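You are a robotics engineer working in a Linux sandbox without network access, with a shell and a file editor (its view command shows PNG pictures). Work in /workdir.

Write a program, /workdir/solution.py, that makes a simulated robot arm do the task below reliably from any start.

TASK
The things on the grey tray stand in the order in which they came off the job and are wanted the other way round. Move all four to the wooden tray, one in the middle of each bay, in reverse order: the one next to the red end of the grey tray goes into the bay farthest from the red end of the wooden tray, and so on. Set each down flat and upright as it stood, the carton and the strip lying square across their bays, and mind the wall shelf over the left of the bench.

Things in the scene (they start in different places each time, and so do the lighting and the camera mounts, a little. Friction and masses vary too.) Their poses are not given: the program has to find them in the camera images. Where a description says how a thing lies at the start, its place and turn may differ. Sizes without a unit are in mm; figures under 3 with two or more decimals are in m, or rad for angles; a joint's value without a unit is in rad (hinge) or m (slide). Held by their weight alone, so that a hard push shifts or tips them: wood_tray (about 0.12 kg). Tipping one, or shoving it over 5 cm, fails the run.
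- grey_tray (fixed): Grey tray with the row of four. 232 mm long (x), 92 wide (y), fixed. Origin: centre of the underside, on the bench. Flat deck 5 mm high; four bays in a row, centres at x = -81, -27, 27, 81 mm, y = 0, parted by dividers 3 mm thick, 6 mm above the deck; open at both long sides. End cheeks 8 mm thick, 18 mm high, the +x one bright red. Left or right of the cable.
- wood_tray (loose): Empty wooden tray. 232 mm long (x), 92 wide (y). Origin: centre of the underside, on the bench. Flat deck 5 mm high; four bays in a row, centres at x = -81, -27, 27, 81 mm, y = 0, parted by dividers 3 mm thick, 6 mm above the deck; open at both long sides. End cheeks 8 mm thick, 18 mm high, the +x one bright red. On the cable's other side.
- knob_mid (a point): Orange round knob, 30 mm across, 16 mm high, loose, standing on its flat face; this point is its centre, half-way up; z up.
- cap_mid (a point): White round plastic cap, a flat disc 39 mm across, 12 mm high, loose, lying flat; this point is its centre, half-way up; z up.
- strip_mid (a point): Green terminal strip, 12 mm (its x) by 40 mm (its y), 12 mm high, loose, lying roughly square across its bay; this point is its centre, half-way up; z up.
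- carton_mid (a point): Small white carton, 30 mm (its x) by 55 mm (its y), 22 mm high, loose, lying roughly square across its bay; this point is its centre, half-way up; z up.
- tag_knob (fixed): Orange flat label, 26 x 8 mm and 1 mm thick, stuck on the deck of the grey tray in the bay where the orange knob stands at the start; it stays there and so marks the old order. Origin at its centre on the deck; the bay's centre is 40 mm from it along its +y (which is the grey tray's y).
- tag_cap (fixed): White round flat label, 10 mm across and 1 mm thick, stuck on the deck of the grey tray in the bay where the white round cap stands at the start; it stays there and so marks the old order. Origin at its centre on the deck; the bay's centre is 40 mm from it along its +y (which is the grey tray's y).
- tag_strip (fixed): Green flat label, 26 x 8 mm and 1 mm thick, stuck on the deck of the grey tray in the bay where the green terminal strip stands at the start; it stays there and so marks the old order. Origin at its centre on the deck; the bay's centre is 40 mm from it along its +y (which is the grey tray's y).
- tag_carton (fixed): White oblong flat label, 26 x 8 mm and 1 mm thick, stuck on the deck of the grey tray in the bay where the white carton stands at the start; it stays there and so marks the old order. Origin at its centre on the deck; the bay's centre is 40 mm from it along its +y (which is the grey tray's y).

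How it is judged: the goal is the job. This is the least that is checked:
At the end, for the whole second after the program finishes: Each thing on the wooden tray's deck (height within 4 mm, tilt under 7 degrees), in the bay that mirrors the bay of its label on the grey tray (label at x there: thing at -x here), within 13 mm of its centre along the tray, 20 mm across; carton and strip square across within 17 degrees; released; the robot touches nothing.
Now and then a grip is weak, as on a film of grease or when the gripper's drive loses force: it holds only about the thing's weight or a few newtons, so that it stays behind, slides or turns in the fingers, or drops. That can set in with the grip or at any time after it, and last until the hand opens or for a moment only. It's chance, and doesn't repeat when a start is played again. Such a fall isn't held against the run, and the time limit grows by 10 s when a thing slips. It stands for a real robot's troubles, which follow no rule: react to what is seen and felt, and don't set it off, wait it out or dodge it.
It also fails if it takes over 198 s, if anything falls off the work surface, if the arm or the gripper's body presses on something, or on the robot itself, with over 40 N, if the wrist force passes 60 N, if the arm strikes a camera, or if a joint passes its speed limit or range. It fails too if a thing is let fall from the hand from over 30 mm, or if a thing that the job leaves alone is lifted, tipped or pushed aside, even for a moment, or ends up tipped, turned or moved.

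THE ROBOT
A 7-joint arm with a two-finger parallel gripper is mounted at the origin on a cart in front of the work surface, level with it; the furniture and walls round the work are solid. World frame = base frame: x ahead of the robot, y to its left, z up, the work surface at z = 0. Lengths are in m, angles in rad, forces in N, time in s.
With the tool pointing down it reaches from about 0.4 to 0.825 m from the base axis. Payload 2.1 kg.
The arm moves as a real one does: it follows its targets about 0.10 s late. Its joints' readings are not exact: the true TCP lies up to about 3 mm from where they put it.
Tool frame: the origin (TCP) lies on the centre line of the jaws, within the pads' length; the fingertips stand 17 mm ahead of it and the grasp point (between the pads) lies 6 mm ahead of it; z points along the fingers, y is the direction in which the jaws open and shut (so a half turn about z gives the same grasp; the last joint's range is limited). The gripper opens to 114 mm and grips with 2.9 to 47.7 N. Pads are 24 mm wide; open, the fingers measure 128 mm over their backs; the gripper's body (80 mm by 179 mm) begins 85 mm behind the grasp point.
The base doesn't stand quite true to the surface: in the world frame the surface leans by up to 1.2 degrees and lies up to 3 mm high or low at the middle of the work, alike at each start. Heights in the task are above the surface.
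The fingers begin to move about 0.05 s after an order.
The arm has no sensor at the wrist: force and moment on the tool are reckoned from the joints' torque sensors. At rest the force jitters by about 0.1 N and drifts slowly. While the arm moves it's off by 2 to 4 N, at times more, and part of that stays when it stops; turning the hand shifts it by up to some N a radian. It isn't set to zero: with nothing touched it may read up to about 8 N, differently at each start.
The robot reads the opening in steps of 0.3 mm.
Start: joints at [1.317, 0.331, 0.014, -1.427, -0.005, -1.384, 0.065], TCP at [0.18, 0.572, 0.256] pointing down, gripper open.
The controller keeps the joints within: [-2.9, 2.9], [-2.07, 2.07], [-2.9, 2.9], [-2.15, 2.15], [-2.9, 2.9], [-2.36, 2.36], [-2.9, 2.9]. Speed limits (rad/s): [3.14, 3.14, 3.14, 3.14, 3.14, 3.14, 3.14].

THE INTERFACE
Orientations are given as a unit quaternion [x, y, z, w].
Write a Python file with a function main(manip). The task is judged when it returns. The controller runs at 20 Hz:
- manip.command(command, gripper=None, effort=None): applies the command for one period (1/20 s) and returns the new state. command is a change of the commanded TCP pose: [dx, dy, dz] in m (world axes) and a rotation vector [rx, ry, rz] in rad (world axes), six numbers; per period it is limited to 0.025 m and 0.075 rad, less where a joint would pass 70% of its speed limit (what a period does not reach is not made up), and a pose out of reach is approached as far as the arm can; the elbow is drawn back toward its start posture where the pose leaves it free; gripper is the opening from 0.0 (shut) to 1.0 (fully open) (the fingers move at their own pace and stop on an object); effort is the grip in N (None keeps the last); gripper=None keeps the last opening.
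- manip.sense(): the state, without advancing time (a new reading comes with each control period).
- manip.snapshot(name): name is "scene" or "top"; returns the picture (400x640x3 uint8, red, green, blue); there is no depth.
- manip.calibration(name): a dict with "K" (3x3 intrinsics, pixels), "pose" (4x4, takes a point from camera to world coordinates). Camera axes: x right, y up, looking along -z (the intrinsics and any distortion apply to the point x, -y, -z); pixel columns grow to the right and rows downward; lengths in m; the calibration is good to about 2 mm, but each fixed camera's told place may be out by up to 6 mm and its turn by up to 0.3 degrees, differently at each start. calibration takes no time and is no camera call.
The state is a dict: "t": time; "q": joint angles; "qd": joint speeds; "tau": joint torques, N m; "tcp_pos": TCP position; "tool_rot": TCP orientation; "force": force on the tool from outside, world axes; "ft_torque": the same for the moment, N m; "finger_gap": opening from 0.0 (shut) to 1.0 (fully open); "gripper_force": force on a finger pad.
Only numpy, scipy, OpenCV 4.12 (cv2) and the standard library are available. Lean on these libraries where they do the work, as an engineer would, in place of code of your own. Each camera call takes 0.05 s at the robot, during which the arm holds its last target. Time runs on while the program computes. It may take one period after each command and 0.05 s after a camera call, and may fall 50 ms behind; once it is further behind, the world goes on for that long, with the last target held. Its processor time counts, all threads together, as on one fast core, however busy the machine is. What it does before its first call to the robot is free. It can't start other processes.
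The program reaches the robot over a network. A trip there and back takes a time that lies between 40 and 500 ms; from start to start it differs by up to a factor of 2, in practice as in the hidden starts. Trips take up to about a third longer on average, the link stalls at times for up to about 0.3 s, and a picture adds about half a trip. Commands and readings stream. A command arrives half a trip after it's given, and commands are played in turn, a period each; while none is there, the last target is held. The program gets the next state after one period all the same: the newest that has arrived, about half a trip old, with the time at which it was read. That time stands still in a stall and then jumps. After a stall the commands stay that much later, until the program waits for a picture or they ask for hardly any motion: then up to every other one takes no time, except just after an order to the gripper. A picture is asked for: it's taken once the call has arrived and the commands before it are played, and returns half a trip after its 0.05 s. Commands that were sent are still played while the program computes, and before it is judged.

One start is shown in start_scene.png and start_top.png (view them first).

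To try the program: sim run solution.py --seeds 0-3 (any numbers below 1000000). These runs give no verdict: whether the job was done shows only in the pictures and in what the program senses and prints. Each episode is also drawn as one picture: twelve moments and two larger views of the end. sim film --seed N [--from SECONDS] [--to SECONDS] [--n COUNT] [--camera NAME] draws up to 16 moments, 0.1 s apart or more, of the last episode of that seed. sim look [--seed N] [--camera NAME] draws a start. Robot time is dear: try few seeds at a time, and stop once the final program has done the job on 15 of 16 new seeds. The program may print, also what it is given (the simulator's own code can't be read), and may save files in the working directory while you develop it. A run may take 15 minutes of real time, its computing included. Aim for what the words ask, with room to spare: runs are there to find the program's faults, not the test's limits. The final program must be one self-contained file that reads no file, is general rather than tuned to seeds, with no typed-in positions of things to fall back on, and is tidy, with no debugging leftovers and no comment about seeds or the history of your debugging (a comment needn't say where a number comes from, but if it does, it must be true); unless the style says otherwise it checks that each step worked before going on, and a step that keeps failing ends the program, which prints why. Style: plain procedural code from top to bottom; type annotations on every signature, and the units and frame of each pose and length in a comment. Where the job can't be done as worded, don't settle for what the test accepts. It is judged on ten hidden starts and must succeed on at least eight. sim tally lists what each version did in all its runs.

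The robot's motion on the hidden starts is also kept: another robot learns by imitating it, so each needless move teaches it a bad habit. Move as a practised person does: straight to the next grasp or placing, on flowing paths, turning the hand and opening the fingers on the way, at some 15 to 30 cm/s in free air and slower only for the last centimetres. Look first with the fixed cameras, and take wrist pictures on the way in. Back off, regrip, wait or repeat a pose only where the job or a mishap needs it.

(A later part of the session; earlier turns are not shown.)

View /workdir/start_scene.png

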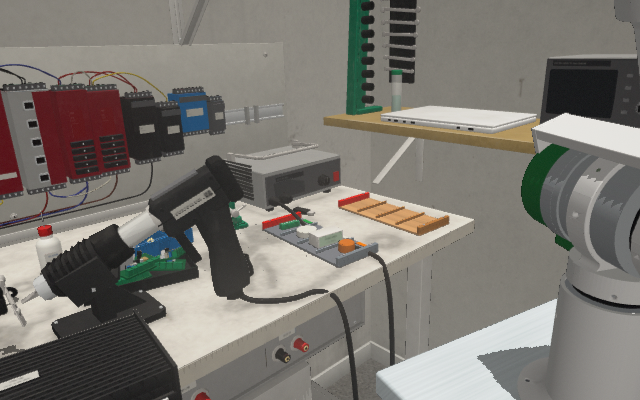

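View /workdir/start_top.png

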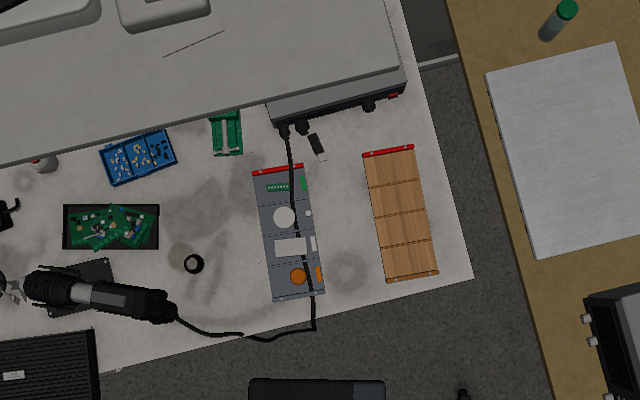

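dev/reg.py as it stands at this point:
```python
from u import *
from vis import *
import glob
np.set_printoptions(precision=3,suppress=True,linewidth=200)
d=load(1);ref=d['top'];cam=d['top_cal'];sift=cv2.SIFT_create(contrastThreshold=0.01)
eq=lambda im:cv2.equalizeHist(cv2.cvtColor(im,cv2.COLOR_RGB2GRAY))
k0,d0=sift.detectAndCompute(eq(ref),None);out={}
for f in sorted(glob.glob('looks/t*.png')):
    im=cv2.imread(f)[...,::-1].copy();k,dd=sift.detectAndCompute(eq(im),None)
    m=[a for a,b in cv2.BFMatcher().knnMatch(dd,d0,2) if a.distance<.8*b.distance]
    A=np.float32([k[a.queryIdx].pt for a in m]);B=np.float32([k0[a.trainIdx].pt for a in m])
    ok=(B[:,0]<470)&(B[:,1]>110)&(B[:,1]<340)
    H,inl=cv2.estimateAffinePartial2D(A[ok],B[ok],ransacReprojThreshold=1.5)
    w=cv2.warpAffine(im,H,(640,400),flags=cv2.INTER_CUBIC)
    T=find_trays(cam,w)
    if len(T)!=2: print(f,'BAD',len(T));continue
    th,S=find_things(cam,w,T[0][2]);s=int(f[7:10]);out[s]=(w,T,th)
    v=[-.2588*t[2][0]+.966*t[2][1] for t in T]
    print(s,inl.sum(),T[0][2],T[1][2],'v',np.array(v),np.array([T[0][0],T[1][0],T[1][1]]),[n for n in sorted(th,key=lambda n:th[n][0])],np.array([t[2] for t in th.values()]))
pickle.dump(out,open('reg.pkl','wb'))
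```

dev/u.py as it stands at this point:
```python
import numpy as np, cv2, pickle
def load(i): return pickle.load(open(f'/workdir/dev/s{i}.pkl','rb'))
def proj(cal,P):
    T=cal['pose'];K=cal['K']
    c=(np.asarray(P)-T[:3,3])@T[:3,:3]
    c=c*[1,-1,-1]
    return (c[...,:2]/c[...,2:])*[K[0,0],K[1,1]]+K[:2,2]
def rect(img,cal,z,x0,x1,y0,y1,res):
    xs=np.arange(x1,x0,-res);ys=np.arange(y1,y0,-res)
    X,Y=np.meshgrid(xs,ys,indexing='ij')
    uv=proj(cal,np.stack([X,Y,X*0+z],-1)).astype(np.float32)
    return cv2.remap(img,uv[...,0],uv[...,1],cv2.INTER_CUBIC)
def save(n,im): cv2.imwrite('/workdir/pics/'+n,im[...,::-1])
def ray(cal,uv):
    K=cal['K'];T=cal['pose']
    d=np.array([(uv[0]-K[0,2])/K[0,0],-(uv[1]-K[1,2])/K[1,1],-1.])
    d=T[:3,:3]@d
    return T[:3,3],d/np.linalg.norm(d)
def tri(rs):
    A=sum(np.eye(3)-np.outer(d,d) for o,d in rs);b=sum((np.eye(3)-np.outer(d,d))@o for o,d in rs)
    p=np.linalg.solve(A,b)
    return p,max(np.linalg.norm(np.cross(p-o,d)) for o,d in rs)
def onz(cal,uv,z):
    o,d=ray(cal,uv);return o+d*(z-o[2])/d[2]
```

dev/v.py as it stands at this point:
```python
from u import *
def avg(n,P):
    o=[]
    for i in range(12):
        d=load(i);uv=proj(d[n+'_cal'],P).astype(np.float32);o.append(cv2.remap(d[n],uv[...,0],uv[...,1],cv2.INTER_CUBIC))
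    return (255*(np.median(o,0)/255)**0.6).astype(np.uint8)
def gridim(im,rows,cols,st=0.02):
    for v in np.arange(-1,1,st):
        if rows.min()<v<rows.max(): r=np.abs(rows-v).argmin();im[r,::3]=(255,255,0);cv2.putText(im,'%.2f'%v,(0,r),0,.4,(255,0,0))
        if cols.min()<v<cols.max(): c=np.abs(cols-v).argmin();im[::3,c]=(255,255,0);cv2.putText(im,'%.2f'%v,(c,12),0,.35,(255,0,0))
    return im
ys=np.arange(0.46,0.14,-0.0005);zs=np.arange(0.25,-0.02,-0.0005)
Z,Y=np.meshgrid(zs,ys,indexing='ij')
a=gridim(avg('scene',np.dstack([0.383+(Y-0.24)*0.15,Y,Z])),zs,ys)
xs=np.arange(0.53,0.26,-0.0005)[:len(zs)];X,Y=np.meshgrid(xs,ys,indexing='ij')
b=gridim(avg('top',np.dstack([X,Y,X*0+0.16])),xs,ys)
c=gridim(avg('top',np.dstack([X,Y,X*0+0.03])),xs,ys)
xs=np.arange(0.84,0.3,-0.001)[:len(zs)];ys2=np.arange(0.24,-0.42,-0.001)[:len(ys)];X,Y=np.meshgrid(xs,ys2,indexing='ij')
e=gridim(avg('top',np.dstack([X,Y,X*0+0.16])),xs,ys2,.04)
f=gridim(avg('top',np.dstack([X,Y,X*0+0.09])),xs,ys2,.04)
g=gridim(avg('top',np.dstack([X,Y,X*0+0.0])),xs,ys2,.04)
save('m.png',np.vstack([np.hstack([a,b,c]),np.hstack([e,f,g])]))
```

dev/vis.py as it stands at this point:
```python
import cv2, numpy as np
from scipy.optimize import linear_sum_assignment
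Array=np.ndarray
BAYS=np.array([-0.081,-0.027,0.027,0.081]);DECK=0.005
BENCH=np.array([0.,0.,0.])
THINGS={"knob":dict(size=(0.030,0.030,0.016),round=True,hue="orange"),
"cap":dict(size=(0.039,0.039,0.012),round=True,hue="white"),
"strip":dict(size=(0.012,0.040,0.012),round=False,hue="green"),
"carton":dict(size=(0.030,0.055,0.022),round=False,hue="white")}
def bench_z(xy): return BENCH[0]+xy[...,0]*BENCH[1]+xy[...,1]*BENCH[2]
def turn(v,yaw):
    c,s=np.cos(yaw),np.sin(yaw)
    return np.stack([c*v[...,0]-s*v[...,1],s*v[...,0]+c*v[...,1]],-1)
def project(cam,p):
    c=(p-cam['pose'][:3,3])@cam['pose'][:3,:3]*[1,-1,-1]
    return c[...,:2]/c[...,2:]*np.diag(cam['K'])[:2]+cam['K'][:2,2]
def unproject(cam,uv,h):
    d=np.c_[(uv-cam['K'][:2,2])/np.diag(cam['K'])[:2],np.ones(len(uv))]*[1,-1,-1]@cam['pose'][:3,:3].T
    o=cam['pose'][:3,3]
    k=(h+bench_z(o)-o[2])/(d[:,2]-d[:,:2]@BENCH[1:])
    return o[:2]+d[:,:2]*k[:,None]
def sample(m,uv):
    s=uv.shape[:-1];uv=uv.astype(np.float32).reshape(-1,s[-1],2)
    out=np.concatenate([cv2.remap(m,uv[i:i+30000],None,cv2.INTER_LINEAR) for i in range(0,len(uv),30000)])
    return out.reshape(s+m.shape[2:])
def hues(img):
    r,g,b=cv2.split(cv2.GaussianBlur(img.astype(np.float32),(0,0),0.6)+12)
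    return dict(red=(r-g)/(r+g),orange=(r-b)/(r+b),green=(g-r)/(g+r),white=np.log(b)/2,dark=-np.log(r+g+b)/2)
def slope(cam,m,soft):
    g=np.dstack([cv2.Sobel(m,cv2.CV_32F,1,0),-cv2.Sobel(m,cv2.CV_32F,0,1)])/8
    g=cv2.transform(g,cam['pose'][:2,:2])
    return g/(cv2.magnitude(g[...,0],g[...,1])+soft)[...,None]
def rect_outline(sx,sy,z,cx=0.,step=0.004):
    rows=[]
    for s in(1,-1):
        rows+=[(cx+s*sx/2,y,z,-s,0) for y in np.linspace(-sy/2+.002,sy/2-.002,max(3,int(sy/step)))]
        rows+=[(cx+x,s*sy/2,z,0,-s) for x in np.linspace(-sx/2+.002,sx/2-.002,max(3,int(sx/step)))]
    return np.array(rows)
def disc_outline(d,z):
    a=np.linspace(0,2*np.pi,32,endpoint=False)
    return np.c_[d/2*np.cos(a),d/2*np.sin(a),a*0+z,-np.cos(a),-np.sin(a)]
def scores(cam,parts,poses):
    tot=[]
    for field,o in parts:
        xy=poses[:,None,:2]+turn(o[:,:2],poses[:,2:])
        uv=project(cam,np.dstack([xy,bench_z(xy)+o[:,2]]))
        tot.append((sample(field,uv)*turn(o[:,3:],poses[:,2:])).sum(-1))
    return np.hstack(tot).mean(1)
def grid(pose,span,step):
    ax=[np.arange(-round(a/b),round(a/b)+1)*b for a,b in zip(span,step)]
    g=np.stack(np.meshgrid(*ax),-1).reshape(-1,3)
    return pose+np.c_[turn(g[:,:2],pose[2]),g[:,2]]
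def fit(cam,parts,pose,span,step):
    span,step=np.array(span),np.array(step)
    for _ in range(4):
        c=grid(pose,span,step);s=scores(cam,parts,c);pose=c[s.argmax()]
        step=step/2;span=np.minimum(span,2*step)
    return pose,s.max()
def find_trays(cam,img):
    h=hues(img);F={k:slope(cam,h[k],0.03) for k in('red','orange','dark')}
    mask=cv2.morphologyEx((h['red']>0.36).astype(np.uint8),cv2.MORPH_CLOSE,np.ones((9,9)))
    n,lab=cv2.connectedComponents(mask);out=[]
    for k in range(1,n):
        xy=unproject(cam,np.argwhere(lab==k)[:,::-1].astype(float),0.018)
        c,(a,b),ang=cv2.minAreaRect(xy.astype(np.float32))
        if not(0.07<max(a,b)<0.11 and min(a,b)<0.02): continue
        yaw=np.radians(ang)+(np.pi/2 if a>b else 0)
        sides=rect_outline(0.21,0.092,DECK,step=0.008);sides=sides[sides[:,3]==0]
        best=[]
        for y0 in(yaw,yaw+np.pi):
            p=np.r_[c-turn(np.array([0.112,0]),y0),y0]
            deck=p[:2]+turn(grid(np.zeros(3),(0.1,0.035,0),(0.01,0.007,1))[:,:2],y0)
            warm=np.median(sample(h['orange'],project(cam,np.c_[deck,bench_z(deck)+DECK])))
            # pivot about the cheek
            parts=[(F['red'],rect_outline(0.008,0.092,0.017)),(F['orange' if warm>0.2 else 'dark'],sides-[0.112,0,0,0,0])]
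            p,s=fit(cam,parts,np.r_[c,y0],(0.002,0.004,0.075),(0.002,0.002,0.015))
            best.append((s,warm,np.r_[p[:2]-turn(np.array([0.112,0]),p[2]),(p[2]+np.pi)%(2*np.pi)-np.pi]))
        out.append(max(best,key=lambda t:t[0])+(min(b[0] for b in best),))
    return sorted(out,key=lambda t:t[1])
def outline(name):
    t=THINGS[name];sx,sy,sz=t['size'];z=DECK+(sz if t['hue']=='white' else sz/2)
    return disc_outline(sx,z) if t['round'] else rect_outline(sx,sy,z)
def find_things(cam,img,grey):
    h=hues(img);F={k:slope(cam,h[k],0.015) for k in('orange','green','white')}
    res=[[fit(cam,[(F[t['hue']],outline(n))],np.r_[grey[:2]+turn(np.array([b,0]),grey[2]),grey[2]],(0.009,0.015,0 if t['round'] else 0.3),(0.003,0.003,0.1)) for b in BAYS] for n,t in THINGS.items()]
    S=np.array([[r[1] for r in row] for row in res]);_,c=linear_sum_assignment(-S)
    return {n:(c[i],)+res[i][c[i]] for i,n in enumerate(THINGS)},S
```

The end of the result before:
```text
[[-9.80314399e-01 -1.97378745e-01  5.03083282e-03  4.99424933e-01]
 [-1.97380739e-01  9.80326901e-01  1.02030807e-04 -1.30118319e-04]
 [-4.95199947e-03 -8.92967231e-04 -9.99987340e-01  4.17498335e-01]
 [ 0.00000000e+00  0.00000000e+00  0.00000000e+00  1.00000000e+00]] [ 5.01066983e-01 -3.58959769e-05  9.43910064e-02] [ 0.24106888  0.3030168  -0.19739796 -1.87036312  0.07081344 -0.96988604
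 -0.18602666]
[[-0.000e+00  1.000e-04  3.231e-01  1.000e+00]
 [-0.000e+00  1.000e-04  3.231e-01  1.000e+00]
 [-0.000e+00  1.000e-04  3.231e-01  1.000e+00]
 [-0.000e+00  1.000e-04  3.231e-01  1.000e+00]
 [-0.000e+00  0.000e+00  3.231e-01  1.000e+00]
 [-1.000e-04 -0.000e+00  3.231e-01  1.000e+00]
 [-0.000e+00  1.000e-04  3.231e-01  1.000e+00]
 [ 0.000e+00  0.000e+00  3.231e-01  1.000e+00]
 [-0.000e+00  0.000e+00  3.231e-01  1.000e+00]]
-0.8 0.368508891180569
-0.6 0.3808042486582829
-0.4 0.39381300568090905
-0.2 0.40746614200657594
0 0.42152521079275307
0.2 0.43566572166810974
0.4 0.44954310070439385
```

```bash
cd /workdir/dev; python3 -c "
import cv2,numpy as np
ims=[cv2.resize(cv2.imread(f'looks/t{s}.png')[100:340,160:480],None,fx=2,fy=2,interpolation=cv2.INTER_CUBIC) for s in (151,155,153,154,137,105)]
cv2.imwrite('../pics/m.png',np.vstack([np.hstack(ims[:3]),np.hstack(ims[3:])]))"
```

View /workdir/pics/m.png

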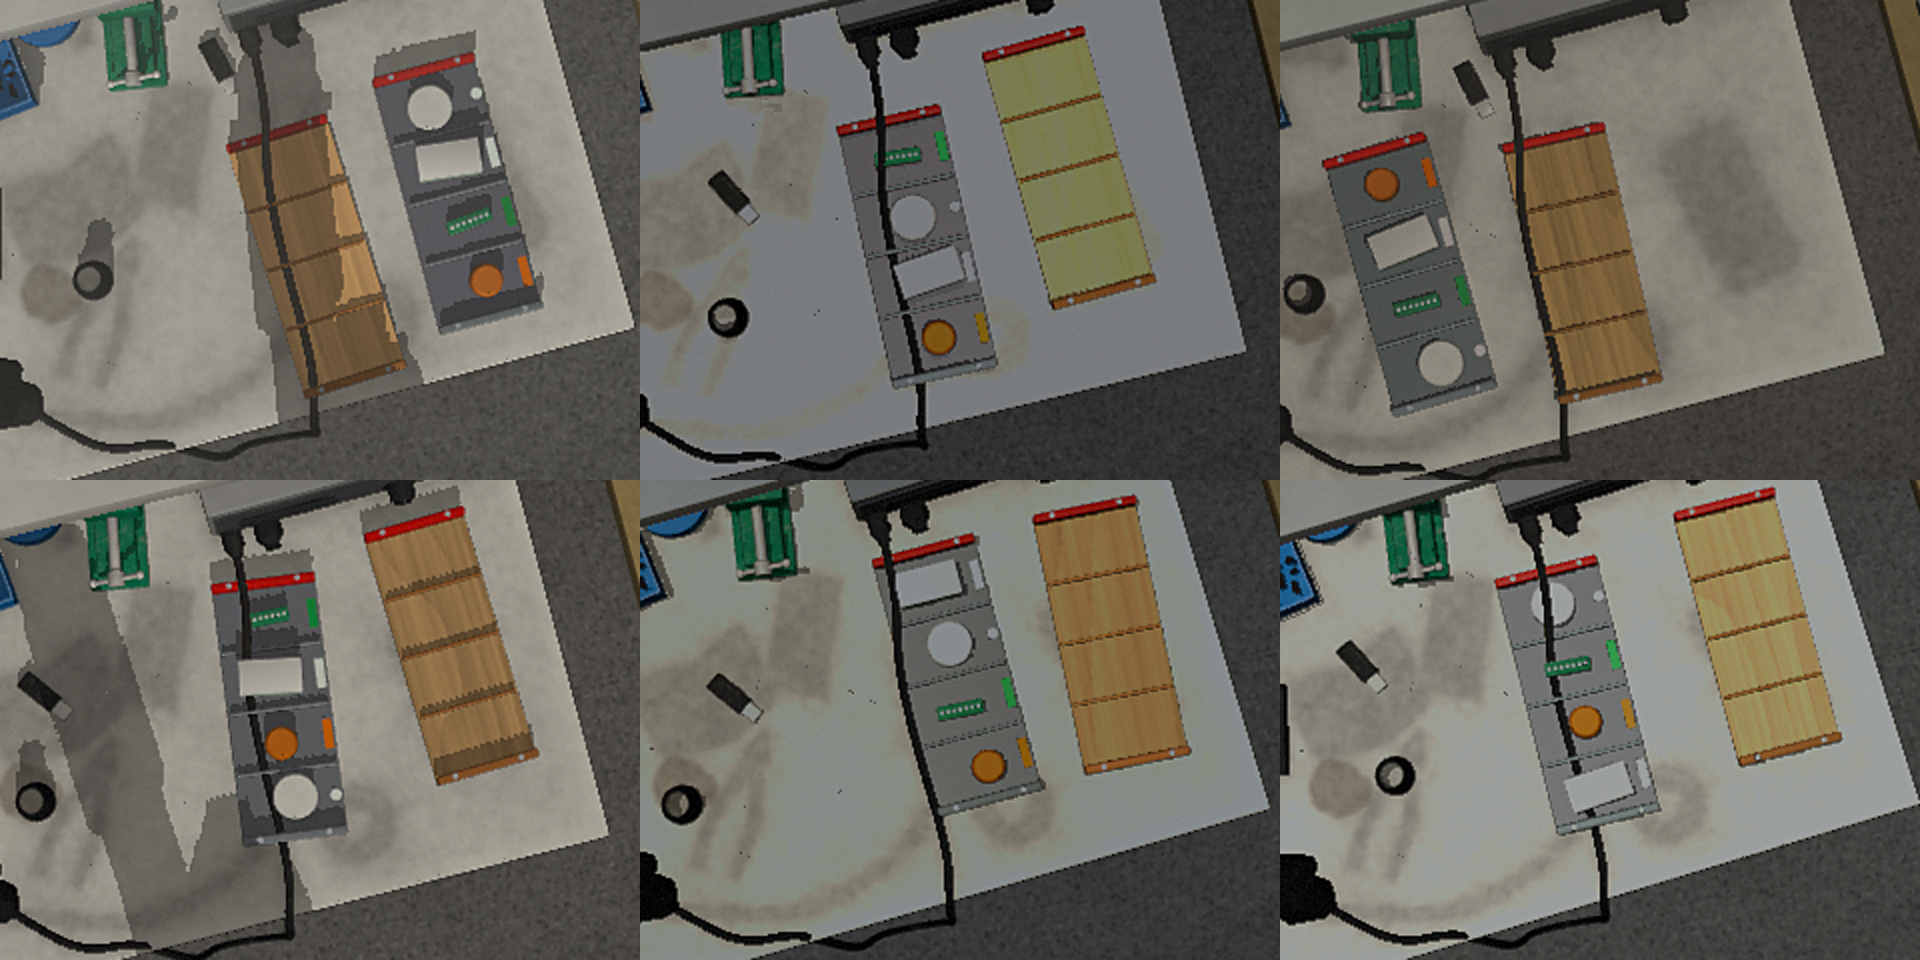

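```bash
cd /workdir/dev; sed -i 's|red=(r-g)/(r+g)|red=np.minimum(r-g,r-2*g+b)/(r+g)|; s|>0.36)|>0.2)|; s|warm>0.2 |warm>0.11 |; s|cv2.GaussianBlur(img.astype(np.float32),(0,0),0.6)+12|np.maximum(cv2.GaussianBlur(img.astype(np.float32),(0,0),0.6)-np.float32(np.percentile(img[::4,::4],1)),0)+20|' vis.py; python3 reg.py | awk '{print}' | grep -E "BAD|^(151|155|153|154|137|105)"; python3 - <<'E'
import pickle,numpy as np
o=pickle.load(open('reg.pkl','rb'))
A=np.array([[T[0][0],T[1][0],T[0][1],T[1][1],T[0][3],T[1][3]]+[t[2] for t in th.values()] for w,T,th in o.values()]);print(len(A),A.min(0).round(2),A.max(0).round(2))
E
cat vis.py > ex2.py; cat >> ex2.py <<'E'
import pickle
from scipy.spatial.transform import Rotation as R
def main(manip):
    s=manip.sense(); log=[]; shots=[]; touches=[]
    P=np.array([0.18,0.572,0.256]); Q=R.from_quat(s['tool_rot'])
    def down(yaw): return R.from_euler('z',yaw)*R.from_euler('x',np.pi)
    def step(pn,qn,g=None):
        nonlocal P,Q
        st=manip.command(np.r_[pn-P,(qn*Q.inv()).as_rotvec()],gripper=g); P,Q=pn,qn
        log.append((P.copy(),Q.as_quat(),st)); return st
    def go(p,q,T,g=None,w=4):
        p0,q0=P.copy(),Q; rv=(q*q0.inv()).as_rotvec(); n=int(T*20)
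        for i in range(1,n+w+1):
            u=min(i/n,1); u=u*u*(3-2*u)
            step(p0+(np.array(p)-p0)*u,R.from_rotvec(rv*u)*q0,g)
    def shot():
        a=manip.snapshot('top');b=manip.snapshot('scene');shots.append((a,b,manip.sense()))
    shot(); cam=manip.calibration('top'); T=find_trays(cam,shots[0][0]); wood=T[1][2]; grey=T[0][2]
    go([0.48,0.06,0.27],down(0.25),2.2,0.0,0)
    pts=[(wood[:2]+turn(np.array([b,0]),wood[2]),0.005,wood[2]) for b in (-0.081,0.081)]
    side=np.sign(grey[1]-wood[1])
    pts+=[(grey[:2]+turn(np.array([b,0.037]),grey[2]),0.005,grey[2]) for b in (0.081,-0.081)]
    for xy,h,yaw in pts:
        go([*xy,0.075],down(yaw),1.3); shot()
        go([*xy,h+0.017+0.010],down(yaw),0.7,w=8)
        f0=np.mean([l[2]['force'][2] for l in log[-3:]]); n0=len(log)
        for i in range(90):
            st=step(P-[0,0,0.0003],Q)
            if st['force'][2]-f0>5: break
        for i in range(6): step(P,Q)
        touches.append((xy,h,n0,len(log)))
        go([*xy,0.075],down(yaw),0.5,w=0)
    pickle.dump(dict(log=log,shots=shots,touches=touches,top_cal=cam,scene_cal=manip.calibration('scene')),open('dev/ex2_%.5f.pkl'%cam['pose'][0,3],'wb'))
E
cd ..; sim run dev/ex2.py --seeds 6-8; cat > dev/v.py <<'E'
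from u import *
import glob
np.set_printoptions(precision=4,suppress=True,linewidth=200)
for f in sorted(glob.glob('ex2_*.pkl')):
    d=pickle.load(open(f,'rb'));print(f)
    for xy,h,a,b in d['touches']:
        L=d['log'][a:b];z=np.array([l[2]['tcp_pos'][2]-.017-h for l in L])*1000;F=np.array([l[2]['force'][2] for l in L]);c=np.array([l[0][2]-.017-h for l in L])*1000
        print(xy,'\n z',z[-16:].round(1),'\n c',c[-16:].round(1),'\n F',(F-F[0])[-16:].round(1), (F-F[0])[:-16].std().round(2))
E
cd dev; python3 v.py
```

```text
105 150 [0.544 0.021 0.233] [ 0.602 -0.138  0.239] v [-0.121 -0.29 ] [0.699 0.812 0.242] ['carton', 'knob', 'strip', 'cap'] [0.934 0.614 0.888 0.811]
137 143 [ 0.563 -0.004  0.199] [ 0.595 -0.142  0.18 ] v [-0.15  -0.291] [0.595 0.833 0.315] ['knob', 'strip', 'cap', 'carton'] [0.936 0.834 0.892 0.877]
151 161 [ 0.555 -0.117  0.272] [0.499 0.005 0.32 ] v [-0.257 -0.124] [0.743 0.734 0.241] ['knob', 'strip', 'carton', 'cap'] [0.926 0.891 0.865 0.867]
153 145 [0.501 0.14  0.305] [ 0.514 -0.007  0.243] v [ 0.005 -0.14 ] [0.758 0.682 0.293] ['cap', 'strip', 'carton', 'knob'] [0.924 0.837 0.866 0.868]
154 147 [0.544 0.015 0.158] [ 0.605 -0.134  0.318] v [-0.126 -0.286] [0.745 0.808 0.282] ['cap', 'knob', 'carton', 'strip'] [0.941 0.91  0.663 0.869]
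155 176 [0.514 0.015 0.244] [ 0.586 -0.114  0.299] v [-0.119 -0.261] [0.717 0.794 0.181] ['knob', 'carton', 'cap', 'strip'] [0.937 0.803 0.843 0.839]
60 [ 0.6   0.68 -0.03  0.18  0.37  0.38  0.9   0.61  0.66  0.76] [0.79 0.83 0.04 0.35 0.48 0.49 0.94 0.91 0.9  0.9 ]
seed 6: ran (28.34 s, 0.05 s of it while the program computed)
  peaks (forces smoothed over 0.04 s; joint_speed as a share of its limit): {'wrist_N': 20.04, 'joint_speed': 0.21}
seed 7: ran (29.31 s, 0.08 s of it while the program computed)
  peaks (forces smoothed over 0.04 s; joint_speed as a share of its limit): {'wrist_N': 21.02, 'joint_speed': 0.19}
seed 8: ran (26.58 s, 0.07 s of it while the program computed)
  peaks (forces smoothed over 0.04 s; joint_speed as a share of its limit): {'wrist_N': 53.68, 'joint_speed': 0.2}
seed 6 drawn, picture: /workdir/pics/film_18_6.png
seed 7 drawn, picture: /workdir/pics/film_18_7.png
seed 8 drawn, picture: /workdir/pics/film_18_8.png
3 run
ex2_0.41452.pkl
[ 0.5082 -0.1605] 
 z [5.3 4.9 4.6 4.3 4.1 3.7 3.6 3.4 3.4 3.3 3.3 3.3 3.3 3.3 3.2 3.2] 
 c [4.  3.7 3.4 3.1 2.8 2.5 2.2 1.9 1.6 1.3 1.3 1.3 1.3 1.3 1.3 1.3] 
 F [-1.5 -1.3 -0.9 -0.2  0.2  0.6  0.6  2.8  3.5  4.4  5.5  7.2  8.2  9.5  9.9 10.4] 0.46
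[ 0.6674 -0.1308] 
 z [4.7 4.4 4.3 4.3 4.3 4.2 4.2 4.2 4.2 4.1 4.1 4.1 4.1 4.1 4.1 4.1] 
 c [ 2.2  1.9  1.6  1.3  1.   0.7  0.4  0.1 -0.2 -0.5 -0.5 -0.5 -0.5 -0.5 -0.5 -0.5] 
 F [-1.6 -1.6 -0.6  0.3  1.1  1.8  3.   4.3  5.1  6.1  6.5  7.9  8.5  9.  10.  10.7] 0.43
[0.5831 0.0812] 
 z [23.6 23.6 23.6 23.6 23.6 23.6 23.6 23.5 23.5 23.5 23.5 23.5 23.5 23.5 23.4 23.4] 
 c [8.2 7.9 7.6 7.3 7.  6.7 6.4 6.1 5.8 5.5 5.5 5.5 5.5 5.5 5.5 5.5] 
 F [-0.1 -0.1  0.3  1.8  2.3  3.   3.9  4.2  5.2  6.2  6.7  7.5  8.1  8.7  9.4 10.3] 0.1
[0.4274 0.0367] 
 z [4.  3.7 3.4 3.2 2.8 2.5 2.3 1.9 1.9 1.9 1.8 1.8 1.8 1.8 1.8 1.8] 
 c [2.8 2.5 2.2 1.9 1.6 1.3 1.  0.7 0.4 0.1 0.1 0.1 0.1 0.1 0.1 0.1] 
 F [ 0.3  0.7  1.2  0.8  0.5  0.8  0.8  2.3  3.9  6.5  7.9  9.3 11.2 13.2 14.7 14.7] 0.35
ex2_0.42339.pkl
[ 0.4691 -0.1804] 
 z [5.3 5.  4.7 4.4 4.2 4.  3.5 3.3 3.2 3.2 3.2 3.1 3.1 3.1 3.1 3.1] 
 c [3.7 3.4 3.1 2.8 2.5 2.2 1.9 1.6 1.3 1.  1.  1.  1.  1.  1.  1. ] 
 F [ 1.4  1.7  2.1  1.8  2.4  1.7  1.6  1.9  4.8  5.4  6.7  8.3  9.1 10.5 11.3 12.4] 0.71
[ 0.6285 -0.1516] 
 z [6.  5.9 5.7 5.4 5.  4.4 4.1 4.1 4.1 4.1 4.  4.  4.  4.  4.  4. ] 
 c [3.1 2.8 2.5 2.2 1.9 1.6 1.3 1.  0.7 0.4 0.4 0.4 0.4 0.4 0.4 0.4] 
 F [-0.4 -0.8 -0.8 -0.8 -0.4  0.   2.1  3.3  3.7  5.4  6.8  7.4  7.8  8.6  9.4 10.1] 0.73
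[0.5702 0.1619] 
 z [4.5 4.2 4.  3.4 3.1 2.8 2.5 2.3 2.3 2.2 2.2 2.2 2.2 2.1 2.1 2.1] 
 c [ 2.2  1.9  1.6  1.3  1.   0.7  0.4  0.1 -0.2 -0.5 -0.5 -0.5 -0.5 -0.5 -0.5 -0.5] 
 F [ 1.2  1.7  1.3  0.8  0.7  0.7  1.   3.2  4.   5.5  7.6  8.1  9.6 10.5 11.5 12.6] 0.33
[0.4112 0.1311] 
 z [3.6 3.4 3.  2.8 2.6 2.1 1.9 1.6 1.4 1.3 1.3 1.3 1.3 1.2 1.2 1.2] 
 c [ 1.9  1.6  1.3  1.   0.7  0.4  0.1 -0.2 -0.5 -0.8 -0.8 -0.8 -0.8 -0.8 -0.8 -0.8] 
 F [ 0.5  0.8 -0.1  0.3  0.4  0.2  0.5 -0.3  2.7  4.9  5.5  5.5 11.1 13.2 15.  16.3] 0.78
ex2_0.44047.pkl
[ 0.4338 -0.0129] 
 z [3.9 3.6 3.3 3.  2.7 2.4 2.2 2.1 2.1 2.1 2.  2.  2.  2.  1.9 1.9] 
 c [ 1.9  1.6  1.3  1.   0.7  0.4  0.1 -0.2 -0.5 -0.8 -0.8 -0.8 -0.8 -0.8 -0.8 -0.8] 
 F [-0.2 -1.  -1.1 -1.8 -2.1 -2.2  0.3  2.   4.2  6.   8.   9.8 11.3 12.9 14.7 16. ] 0.27
[0.5889 0.0339] 
 z [4.1 3.8 3.5 3.3 3.  3.  2.9 2.9 2.9 2.8 2.8 2.8 2.8 2.8 2.8 2.8] 
 c [ 1.9  1.6  1.3  1.   0.7  0.4  0.1 -0.2 -0.5 -0.8 -0.8 -0.8 -0.8 -0.8 -0.8 -0.8] 
 F [-1.3 -1.6 -1.3 -1.6 -2.4 -1.1  0.1  1.3  3.   4.7  5.6  5.7  6.5  7.9  8.8  9.4] 0.59
[ 0.6603 -0.1082] 
 z [6.5 6.3 6.  5.6 5.1 4.7 4.3 4.2 4.1 4.1 4.1 4.1 4.  4.  4.  4. ] 
 c [3.7 3.4 3.1 2.8 2.5 2.2 1.9 1.6 1.3 1.  1.  1.  1.  1.  1.  1. ] 
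 F [-1.  -0.8 -0.4  0.1  0.6  0.7  0.3  1.6  3.3  4.8  4.9  6.5  7.2  8.4  9.1  9.9] 0.41
[ 0.5003 -0.1334] 
 z [4.6 4.2 3.9 3.6 3.3 3.2 3.2 3.2 3.1 3.1 3.1 3.1 3.1 3.  3.  3. ] 
 c [ 2.5  2.2  1.9  1.6  1.3  1.   0.7  0.4  0.1 -0.2 -0.2 -0.2 -0.2 -0.2 -0.2 -0.2] 
 F [-1.1 -0.4 -1.  -1.1 -1.   0.1  0.7  2.9  4.4  6.1  7.   7.3  9.6 11.3 12.6 14.1] 0.76
```

```bash
cd /workdir/dev; cat > v.py <<'E'
from u import *
import glob
from scipy.spatial.transform import Rotation as R
A=np.array([(0.508,-0.1605,3.4),(0.667,-0.131,4.3),(0.427,0.037,1.9),(0.469,-0.180,3.3),(0.6285,-0.152,4.1),(0.570,0.162,2.3),(0.411,0.131,1.4),(0.434,-0.013,2.1),(0.589,0.034,3.0),(0.660,-0.108,4.2),(0.500,-0.133,3.2)])
M=np.c_[np.ones(len(A)),A[:,:2]];c=np.linalg.lstsq(M,A[:,2])[0];print(c,M@c-A[:,2])
rows=[]
for f in sorted(glob.glob('ex2_*.pkl')):
    d=pickle.load(open(f,'rb'));ims=[]
    for sh in d['shots'][1:]:
        s=sh[2];Rm=R.from_quat(s['tool_rot']).as_matrix()
        W=lambda p:proj(d['top_cal'],np.array(p)@Rm.T+s['tcp_pos'])
        c=W([0,0,-0.185]).astype(int);f=3
        im=cv2.copyMakeBorder(sh[0],100,100,100,100,0)[c[1]+20:c[1]+180,c[0]+20:c[0]+180]
        im=cv2.resize(im,None,fx=f,fy=f,interpolation=cv2.INTER_CUBIC)
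        for p in [[sx*.025,sy*.0895,z] for sx in(1,-1) for sy in (1,-1) for z in(-.185,)]:
            cv2.circle(im,tuple(((W(p)-c+80+.5)*f-.5).astype(int)),2,(255,0,0),-1)
        ims.append(im)
    rows.append(np.hstack(ims))
save('m.png',np.vstack(rows))
E
python3 v.py
```

View /workdir/pics/m.png

```text
[-0.76461185  6.68161914 -4.73818214] [-0.00987109  0.01272998  0.01312678 -0.07805969  0.05498946 -0.02367445
 -0.03916824  0.09680722  0.00976363 -0.04301955  0.00637594]
```

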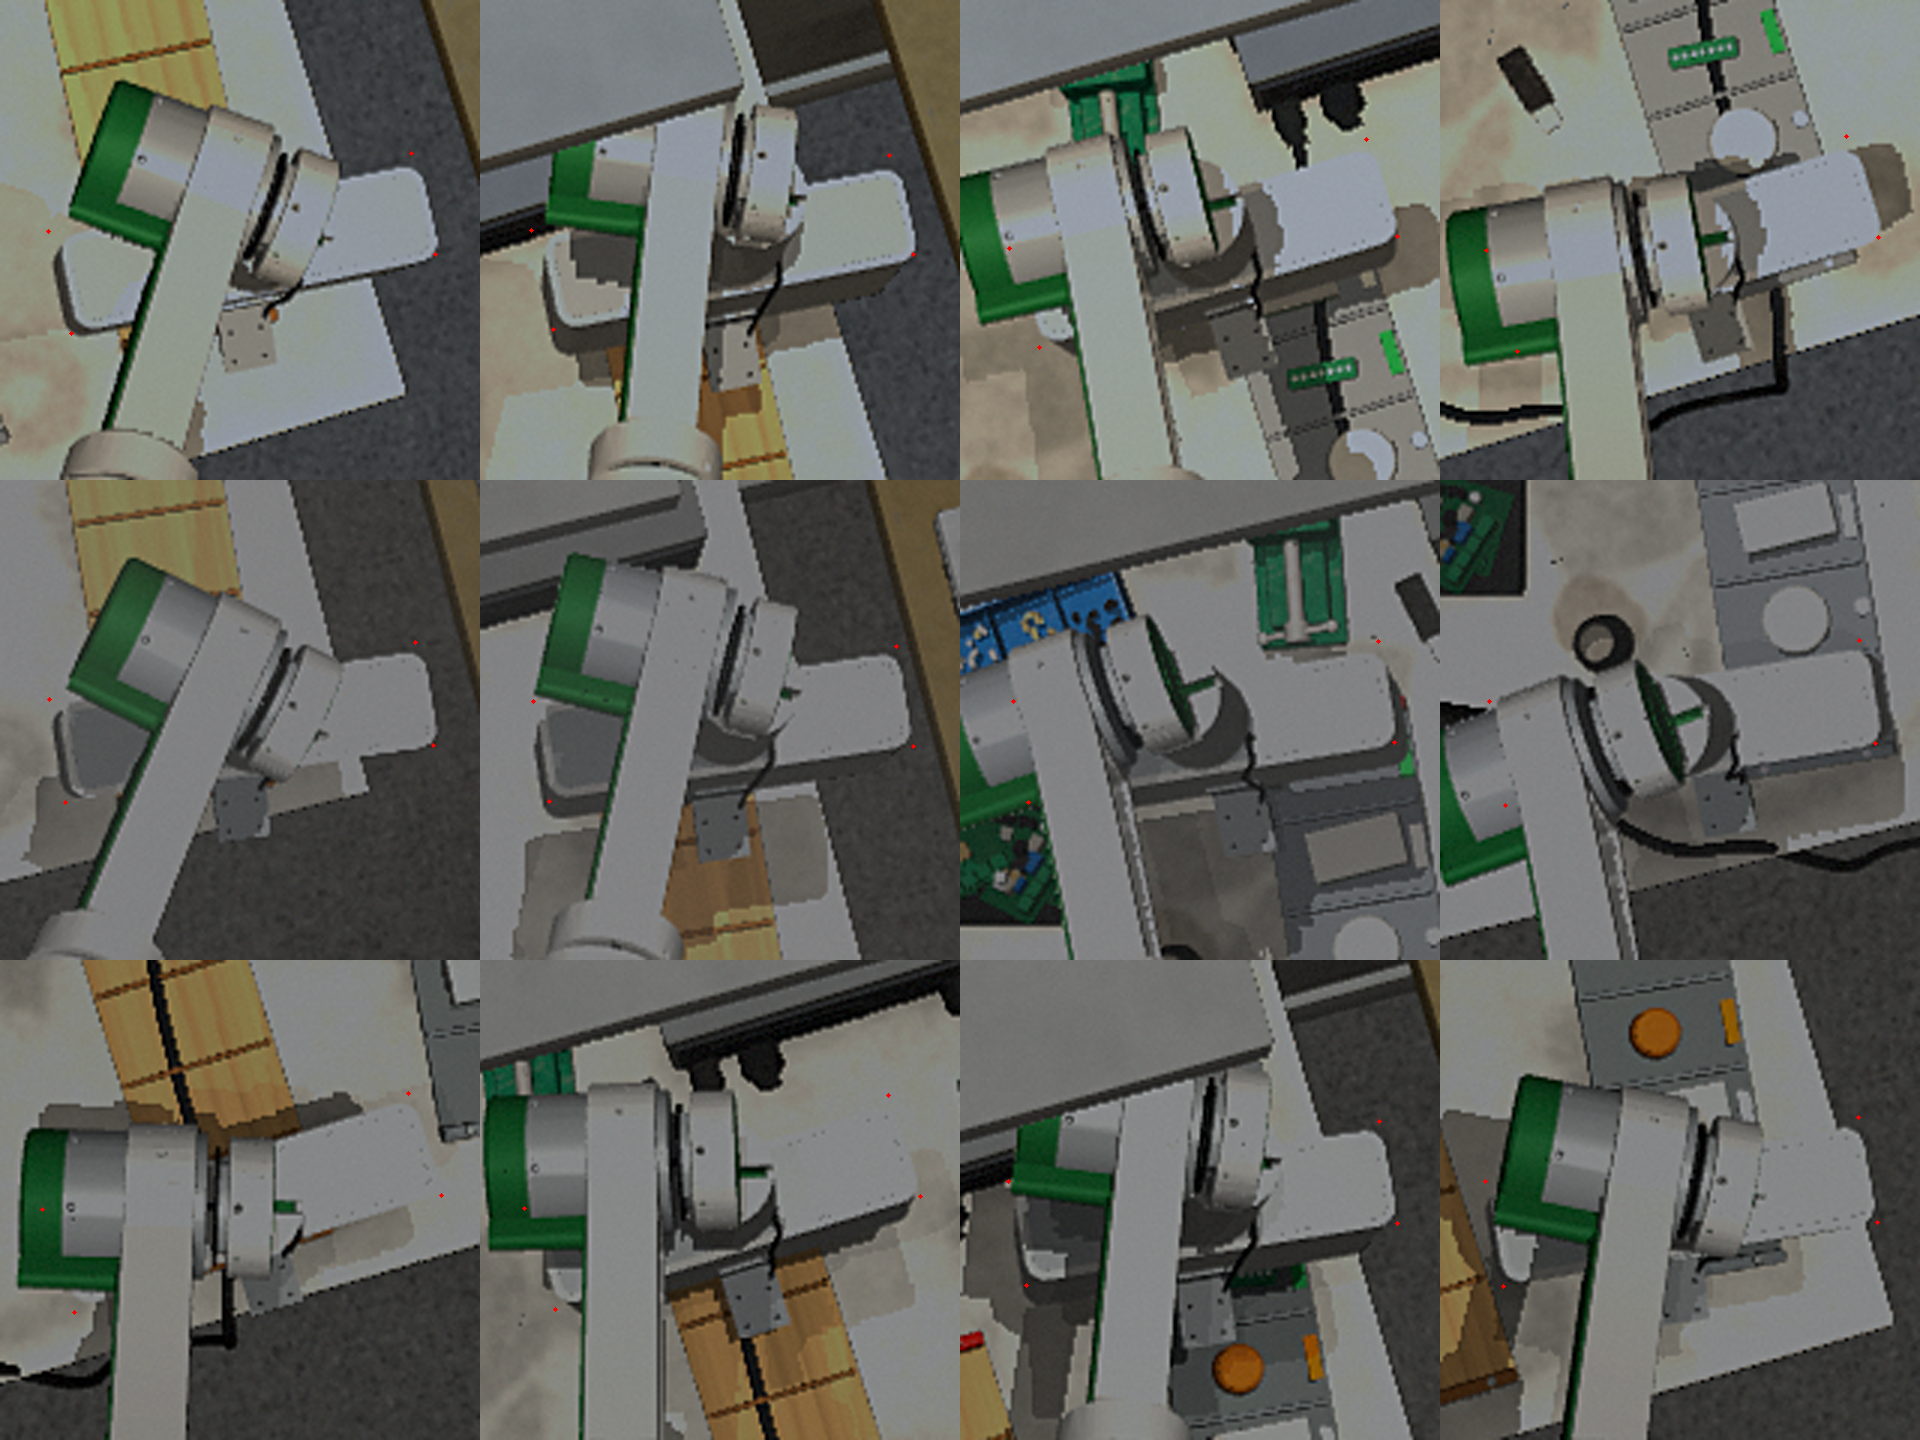

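```bash
cd /workdir/dev; cat >> vis.py <<'E'
from scipy.optimize import least_squares
from scipy.spatial.transform import Rotation
BENCH=np.array([-0.00076,0.00668,-0.00474])
CORNER=np.array([0.4375,-0.2795,np.radians(15)])
def edge_pixels(cam,img):
    grey=cv2.cvtColor(img,cv2.COLOR_RGB2GRAY).astype(np.float32)
    t=np.arange(-0.02,0.0201,0.0005);out=[]
    for k,length in((0,0.58),(1,0.36)):
        s=np.arange(0.01,length,0.005)
        loc=np.zeros((len(s),len(t),2));loc[...,k]=t;loc[...,1-k]=s[:,None]
        xy=CORNER[:2]+turn(loc,CORNER[2]);uv=project(cam,np.dstack([xy,bench_z(xy)]))
        rise=np.gradient(cv2.GaussianBlur(sample(grey,uv),(9,1),2),axis=1)
        i0=np.median(rise,0).argmax()
        w=np.maximum(rise,0)**2*(abs(np.arange(len(t))-i0)<=9)
        out.append((uv*w[...,None]).sum(1)/(w.sum(1)[:,None]+1e-9))
    return out
def correct(cam,img):
    px=edge_pixels(cam,img)
    def moved(x):
        T=cam['pose'].copy();T[:3,3]+=x[:3];T[:3,:3]=Rotation.from_rotvec(x[3:]).as_matrix()@T[:3,:3];return dict(K=cam['K'],pose=T)
    def res(x):
        return np.concatenate([turn(unproject(moved(x),p,0)-CORNER[:2],-CORNER[2])[:,k]/0.0007 for k,p in enumerate(px)]+[x/0.02])
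    r=least_squares(res,np.zeros(6),loss='soft_l1',x_scale=0.003)
    return moved(r.x),r
E
cat > v.py <<'E'
from u import *
from vis import *
import vis,time
np.set_printoptions(precision=2,suppress=True,linewidth=200)
C=[];ims=[]
for i in range(12):
    d=load(i);cam=d['top_cal'];px=edge_pixels(cam,d['top']);L=[]
    for p in px:
        xy=unproject(cam,p,0).astype(np.float32);L.append(cv2.fitLine(xy*1000,cv2.DIST_L1,0,.01,.001).ravel())
    a,b=L;s=np.linalg.solve(np.c_[a[:2],-b[:2]],b[2:]-a[2:]);c=a[2:]+s[0]*a[:2]
    C.append(np.r_[c,np.degrees(np.arctan(-a[0]/a[1])),np.degrees(np.arctan(b[1]/b[0]))])
    t0=time.process_time();cam2,r=correct(cam,d['top']);t1=time.process_time()-t0
    # static check points: PCB box right edge, top edge, vise
    g=cv2.cvtColor(d['top'],cv2.COLOR_RGB2GRAY).astype(np.float32)
    o=[]
    for cc in(cam,cam2):
      for (x0,x1,y0,y1,ax) in((.49,.55,.255,.29,1),(.55,.59,.35,.42,0),(.68,.73,.0,.01,0)):
        im=rect(g,cc,0.015,x0,x1,y0,y1,.0005);p=np.abs(np.gradient(im.mean(1-ax)));k=p.argmax();w=p**2*(abs(np.arange(len(p))-k)<6);o.append((w*np.arange(len(p))).sum()/w.sum()*.5)
    print(i,C[-1],r.x*1000,np.median(np.abs(r.fun))*.7,round(t1,3),np.array(o));ims.append(o)
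print(np.mean(C,0),np.std(C,0),np.std(ims,0))
E
python3 v.py
```

```text
0 [ 441.7  -284.71   14.8    14.82] [ -4.45  -1.61 -12.18   3.04   0.49   3.36] 0.21421134572536038 0.03 [22.29 26.91 11.8  21.72 34.36 18.49]
1 [ 435.34 -277.34   15.01   15.03] [ 0.67 -2.09 -9.48 -1.42 -1.11 -0.18] 0.2078680972008567 0.024 [16.54 35.64 18.15 22.63 34.5  18.88]
2 [ 443.72 -283.7    14.95   14.9 ] [ 0.43  1.56 -7.62  0.84  4.93  0.71] 0.16792288938420954 0.019 [21.13 26.42  9.71 20.   33.76 17.14]
3 [ 439.46 -291.06   15.07   15.14] [-2.95  1.   -8.34  6.31 -1.02 -1.62] 0.2004539892045574 0.025 [28.64 32.63 43.6  20.53 33.86 17.69]
4 [ 432.58 -281.76   14.75   14.73] [  2.09  -0.19 -16.91  -0.58  -1.21   4.57] 0.22231845806392966 0.019 [22.53 35.77 21.93 26.73 35.48 21.68]
5 [ 437.21 -283.93   14.78   14.82] [ -2.45  -1.21 -12.42   2.27  -1.38   3.51] 0.27221378593967477 0.016 [23.71 31.54 17.24 23.86 34.75 19.68]
6 [ 440.2  -288.51   15.14   15.2 ] [ -2.31   0.76 -10.83   4.42  -0.25  -2.86] 0.2509401918368188 0.026 [25.72 32.56 15.35 21.27 34.15 18.01]
7 [ 441.88 -285.15   15.17   15.14] [  1.35   1.81 -16.94   0.24   3.67  -3.1 ] 0.2259923682654194 0.03 [23.56 31.11 13.57 25.07 34.95 20.36]
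8 [ 437.59 -287.29   14.9    14.91] [  0.64   1.44 -12.17   2.72   0.73   1.57] 0.2693255321872465 0.023 [24.74 32.   16.62 21.79 34.07 18.12]
9 [ 445.73 -282.75   14.86   14.91] [-5.96 -1.67 -7.57  2.27  1.95  2.4 ] 0.21448010325222747 0.021 [20.85 23.89  7.62 20.67 34.24 17.38]
10 [ 438.88 -281.82   14.93   14.93] [ 0.26  0.26 -6.87  0.51  1.41  1.22] 0.17863412106786103 0.022 [20.95 30.87 15.3  21.26 33.7  17.99]
11 [ 431.87 -286.01   15.04   15.13] [ 1.15  0.24 -9.75  3.06 -3.6  -0.78] 0.1863900987104233 0.024 [24.72 39.01 23.7  22.34 34.41 18.72]
[ 438.85 -284.5    14.95   14.97] [4.03 3.41 0.13 0.14] [2.9  4.08 8.92 1.91 0.5  1.27]
```

```bash
cd /workdir/dev; sed -i 's|CORNER=np.array(\[0.4375,-0.2795,np.radians(15)\])|CORNER=np.array([0.439,-0.2845,np.radians(15)])|; s|T\[:3,3\]+=x\[:3\];T\[:3,:3\]=Rotation.from_rotvec(x\[3:\])|T[:2,3]+=x[:2];T[:3,:3]=Rotation.from_rotvec([0,0,x[2]])|; s|np.zeros(6),loss|np.zeros(3),loss|' vis.py; python3 v.py
```

```text
0 [ 441.67 -284.61   14.8    14.8 ] [-3.7   0.13  3.43] 0.2051953550235852 0.015 [22.29 26.91 11.8  21.76 31.95 15.19]
1 [ 435.37 -277.37   15.02   15.04] [ 3.73 -7.21 -0.37] 0.19913845565149133 0.017 [16.54 35.64 18.15 23.74 32.   16.55]
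2 [ 443.76 -283.65   14.96   14.89] [-4.99 -0.69  0.92] 0.1849079778083462 0.014 [21.13 26.42  9.71 21.68 31.8  14.83]
3 [ 439.48 -291.02   15.07   15.12] [-0.09  6.42 -1.53] 0.19693182271430382 0.014 [28.64 32.63 43.6  22.37 31.96 15.32]
4 [ 432.48 -281.78   14.74   14.73] [ 5.3  -2.68  4.5 ] 0.2256441628627481 0.014 [22.53 35.77 21.93 24.88 32.34 17.04]
5 [ 437.29 -283.92   14.78   14.81] [ 0.72 -0.67  3.48] 0.282406610511432 0.01 [23.71 31.54 17.24 24.   32.25 16.51]
6 [ 440.25 -288.52   15.14   15.19] [-0.62  3.91 -2.74] 0.26449002101800506 0.012 [25.72 32.56 15.35 22.09 31.97 15.03]
7 [ 441.89 -285.13   15.17   15.14] [-2.06  0.77 -2.96] 0.22670737780415043 0.013 [23.56 31.11 13.57 23.   31.98 15.62]
8 [ 437.6  -287.36   14.9    14.92] [0.92 2.72 1.64] 0.2542667449803234 0.012 [24.74 32.   16.62 21.86 31.63 14.95]
9 [ 445.69 -282.67   14.86   14.87] [-7.34 -1.98  2.48] 0.2030990458487952 0.013 [20.85 23.89  7.62 22.52 32.25 15.45]
10 [ 438.87 -281.87   14.92   14.94] [-0.25 -2.69  1.33] 0.18134449130389335 0.012 [20.95 30.87 15.3  23.49 31.72 16.21]
11 [ 431.83 -286.03   15.04   15.13] [ 7.36  1.28 -0.88] 0.19902685832117598 0.014 [24.72 39.01 23.7  23.57 32.08 16.17]
[ 438.85 -284.49   14.95   14.97] [4.04 3.41 0.14 0.15] [2.9  4.08 8.92 0.98 0.21 0.7 ]
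```

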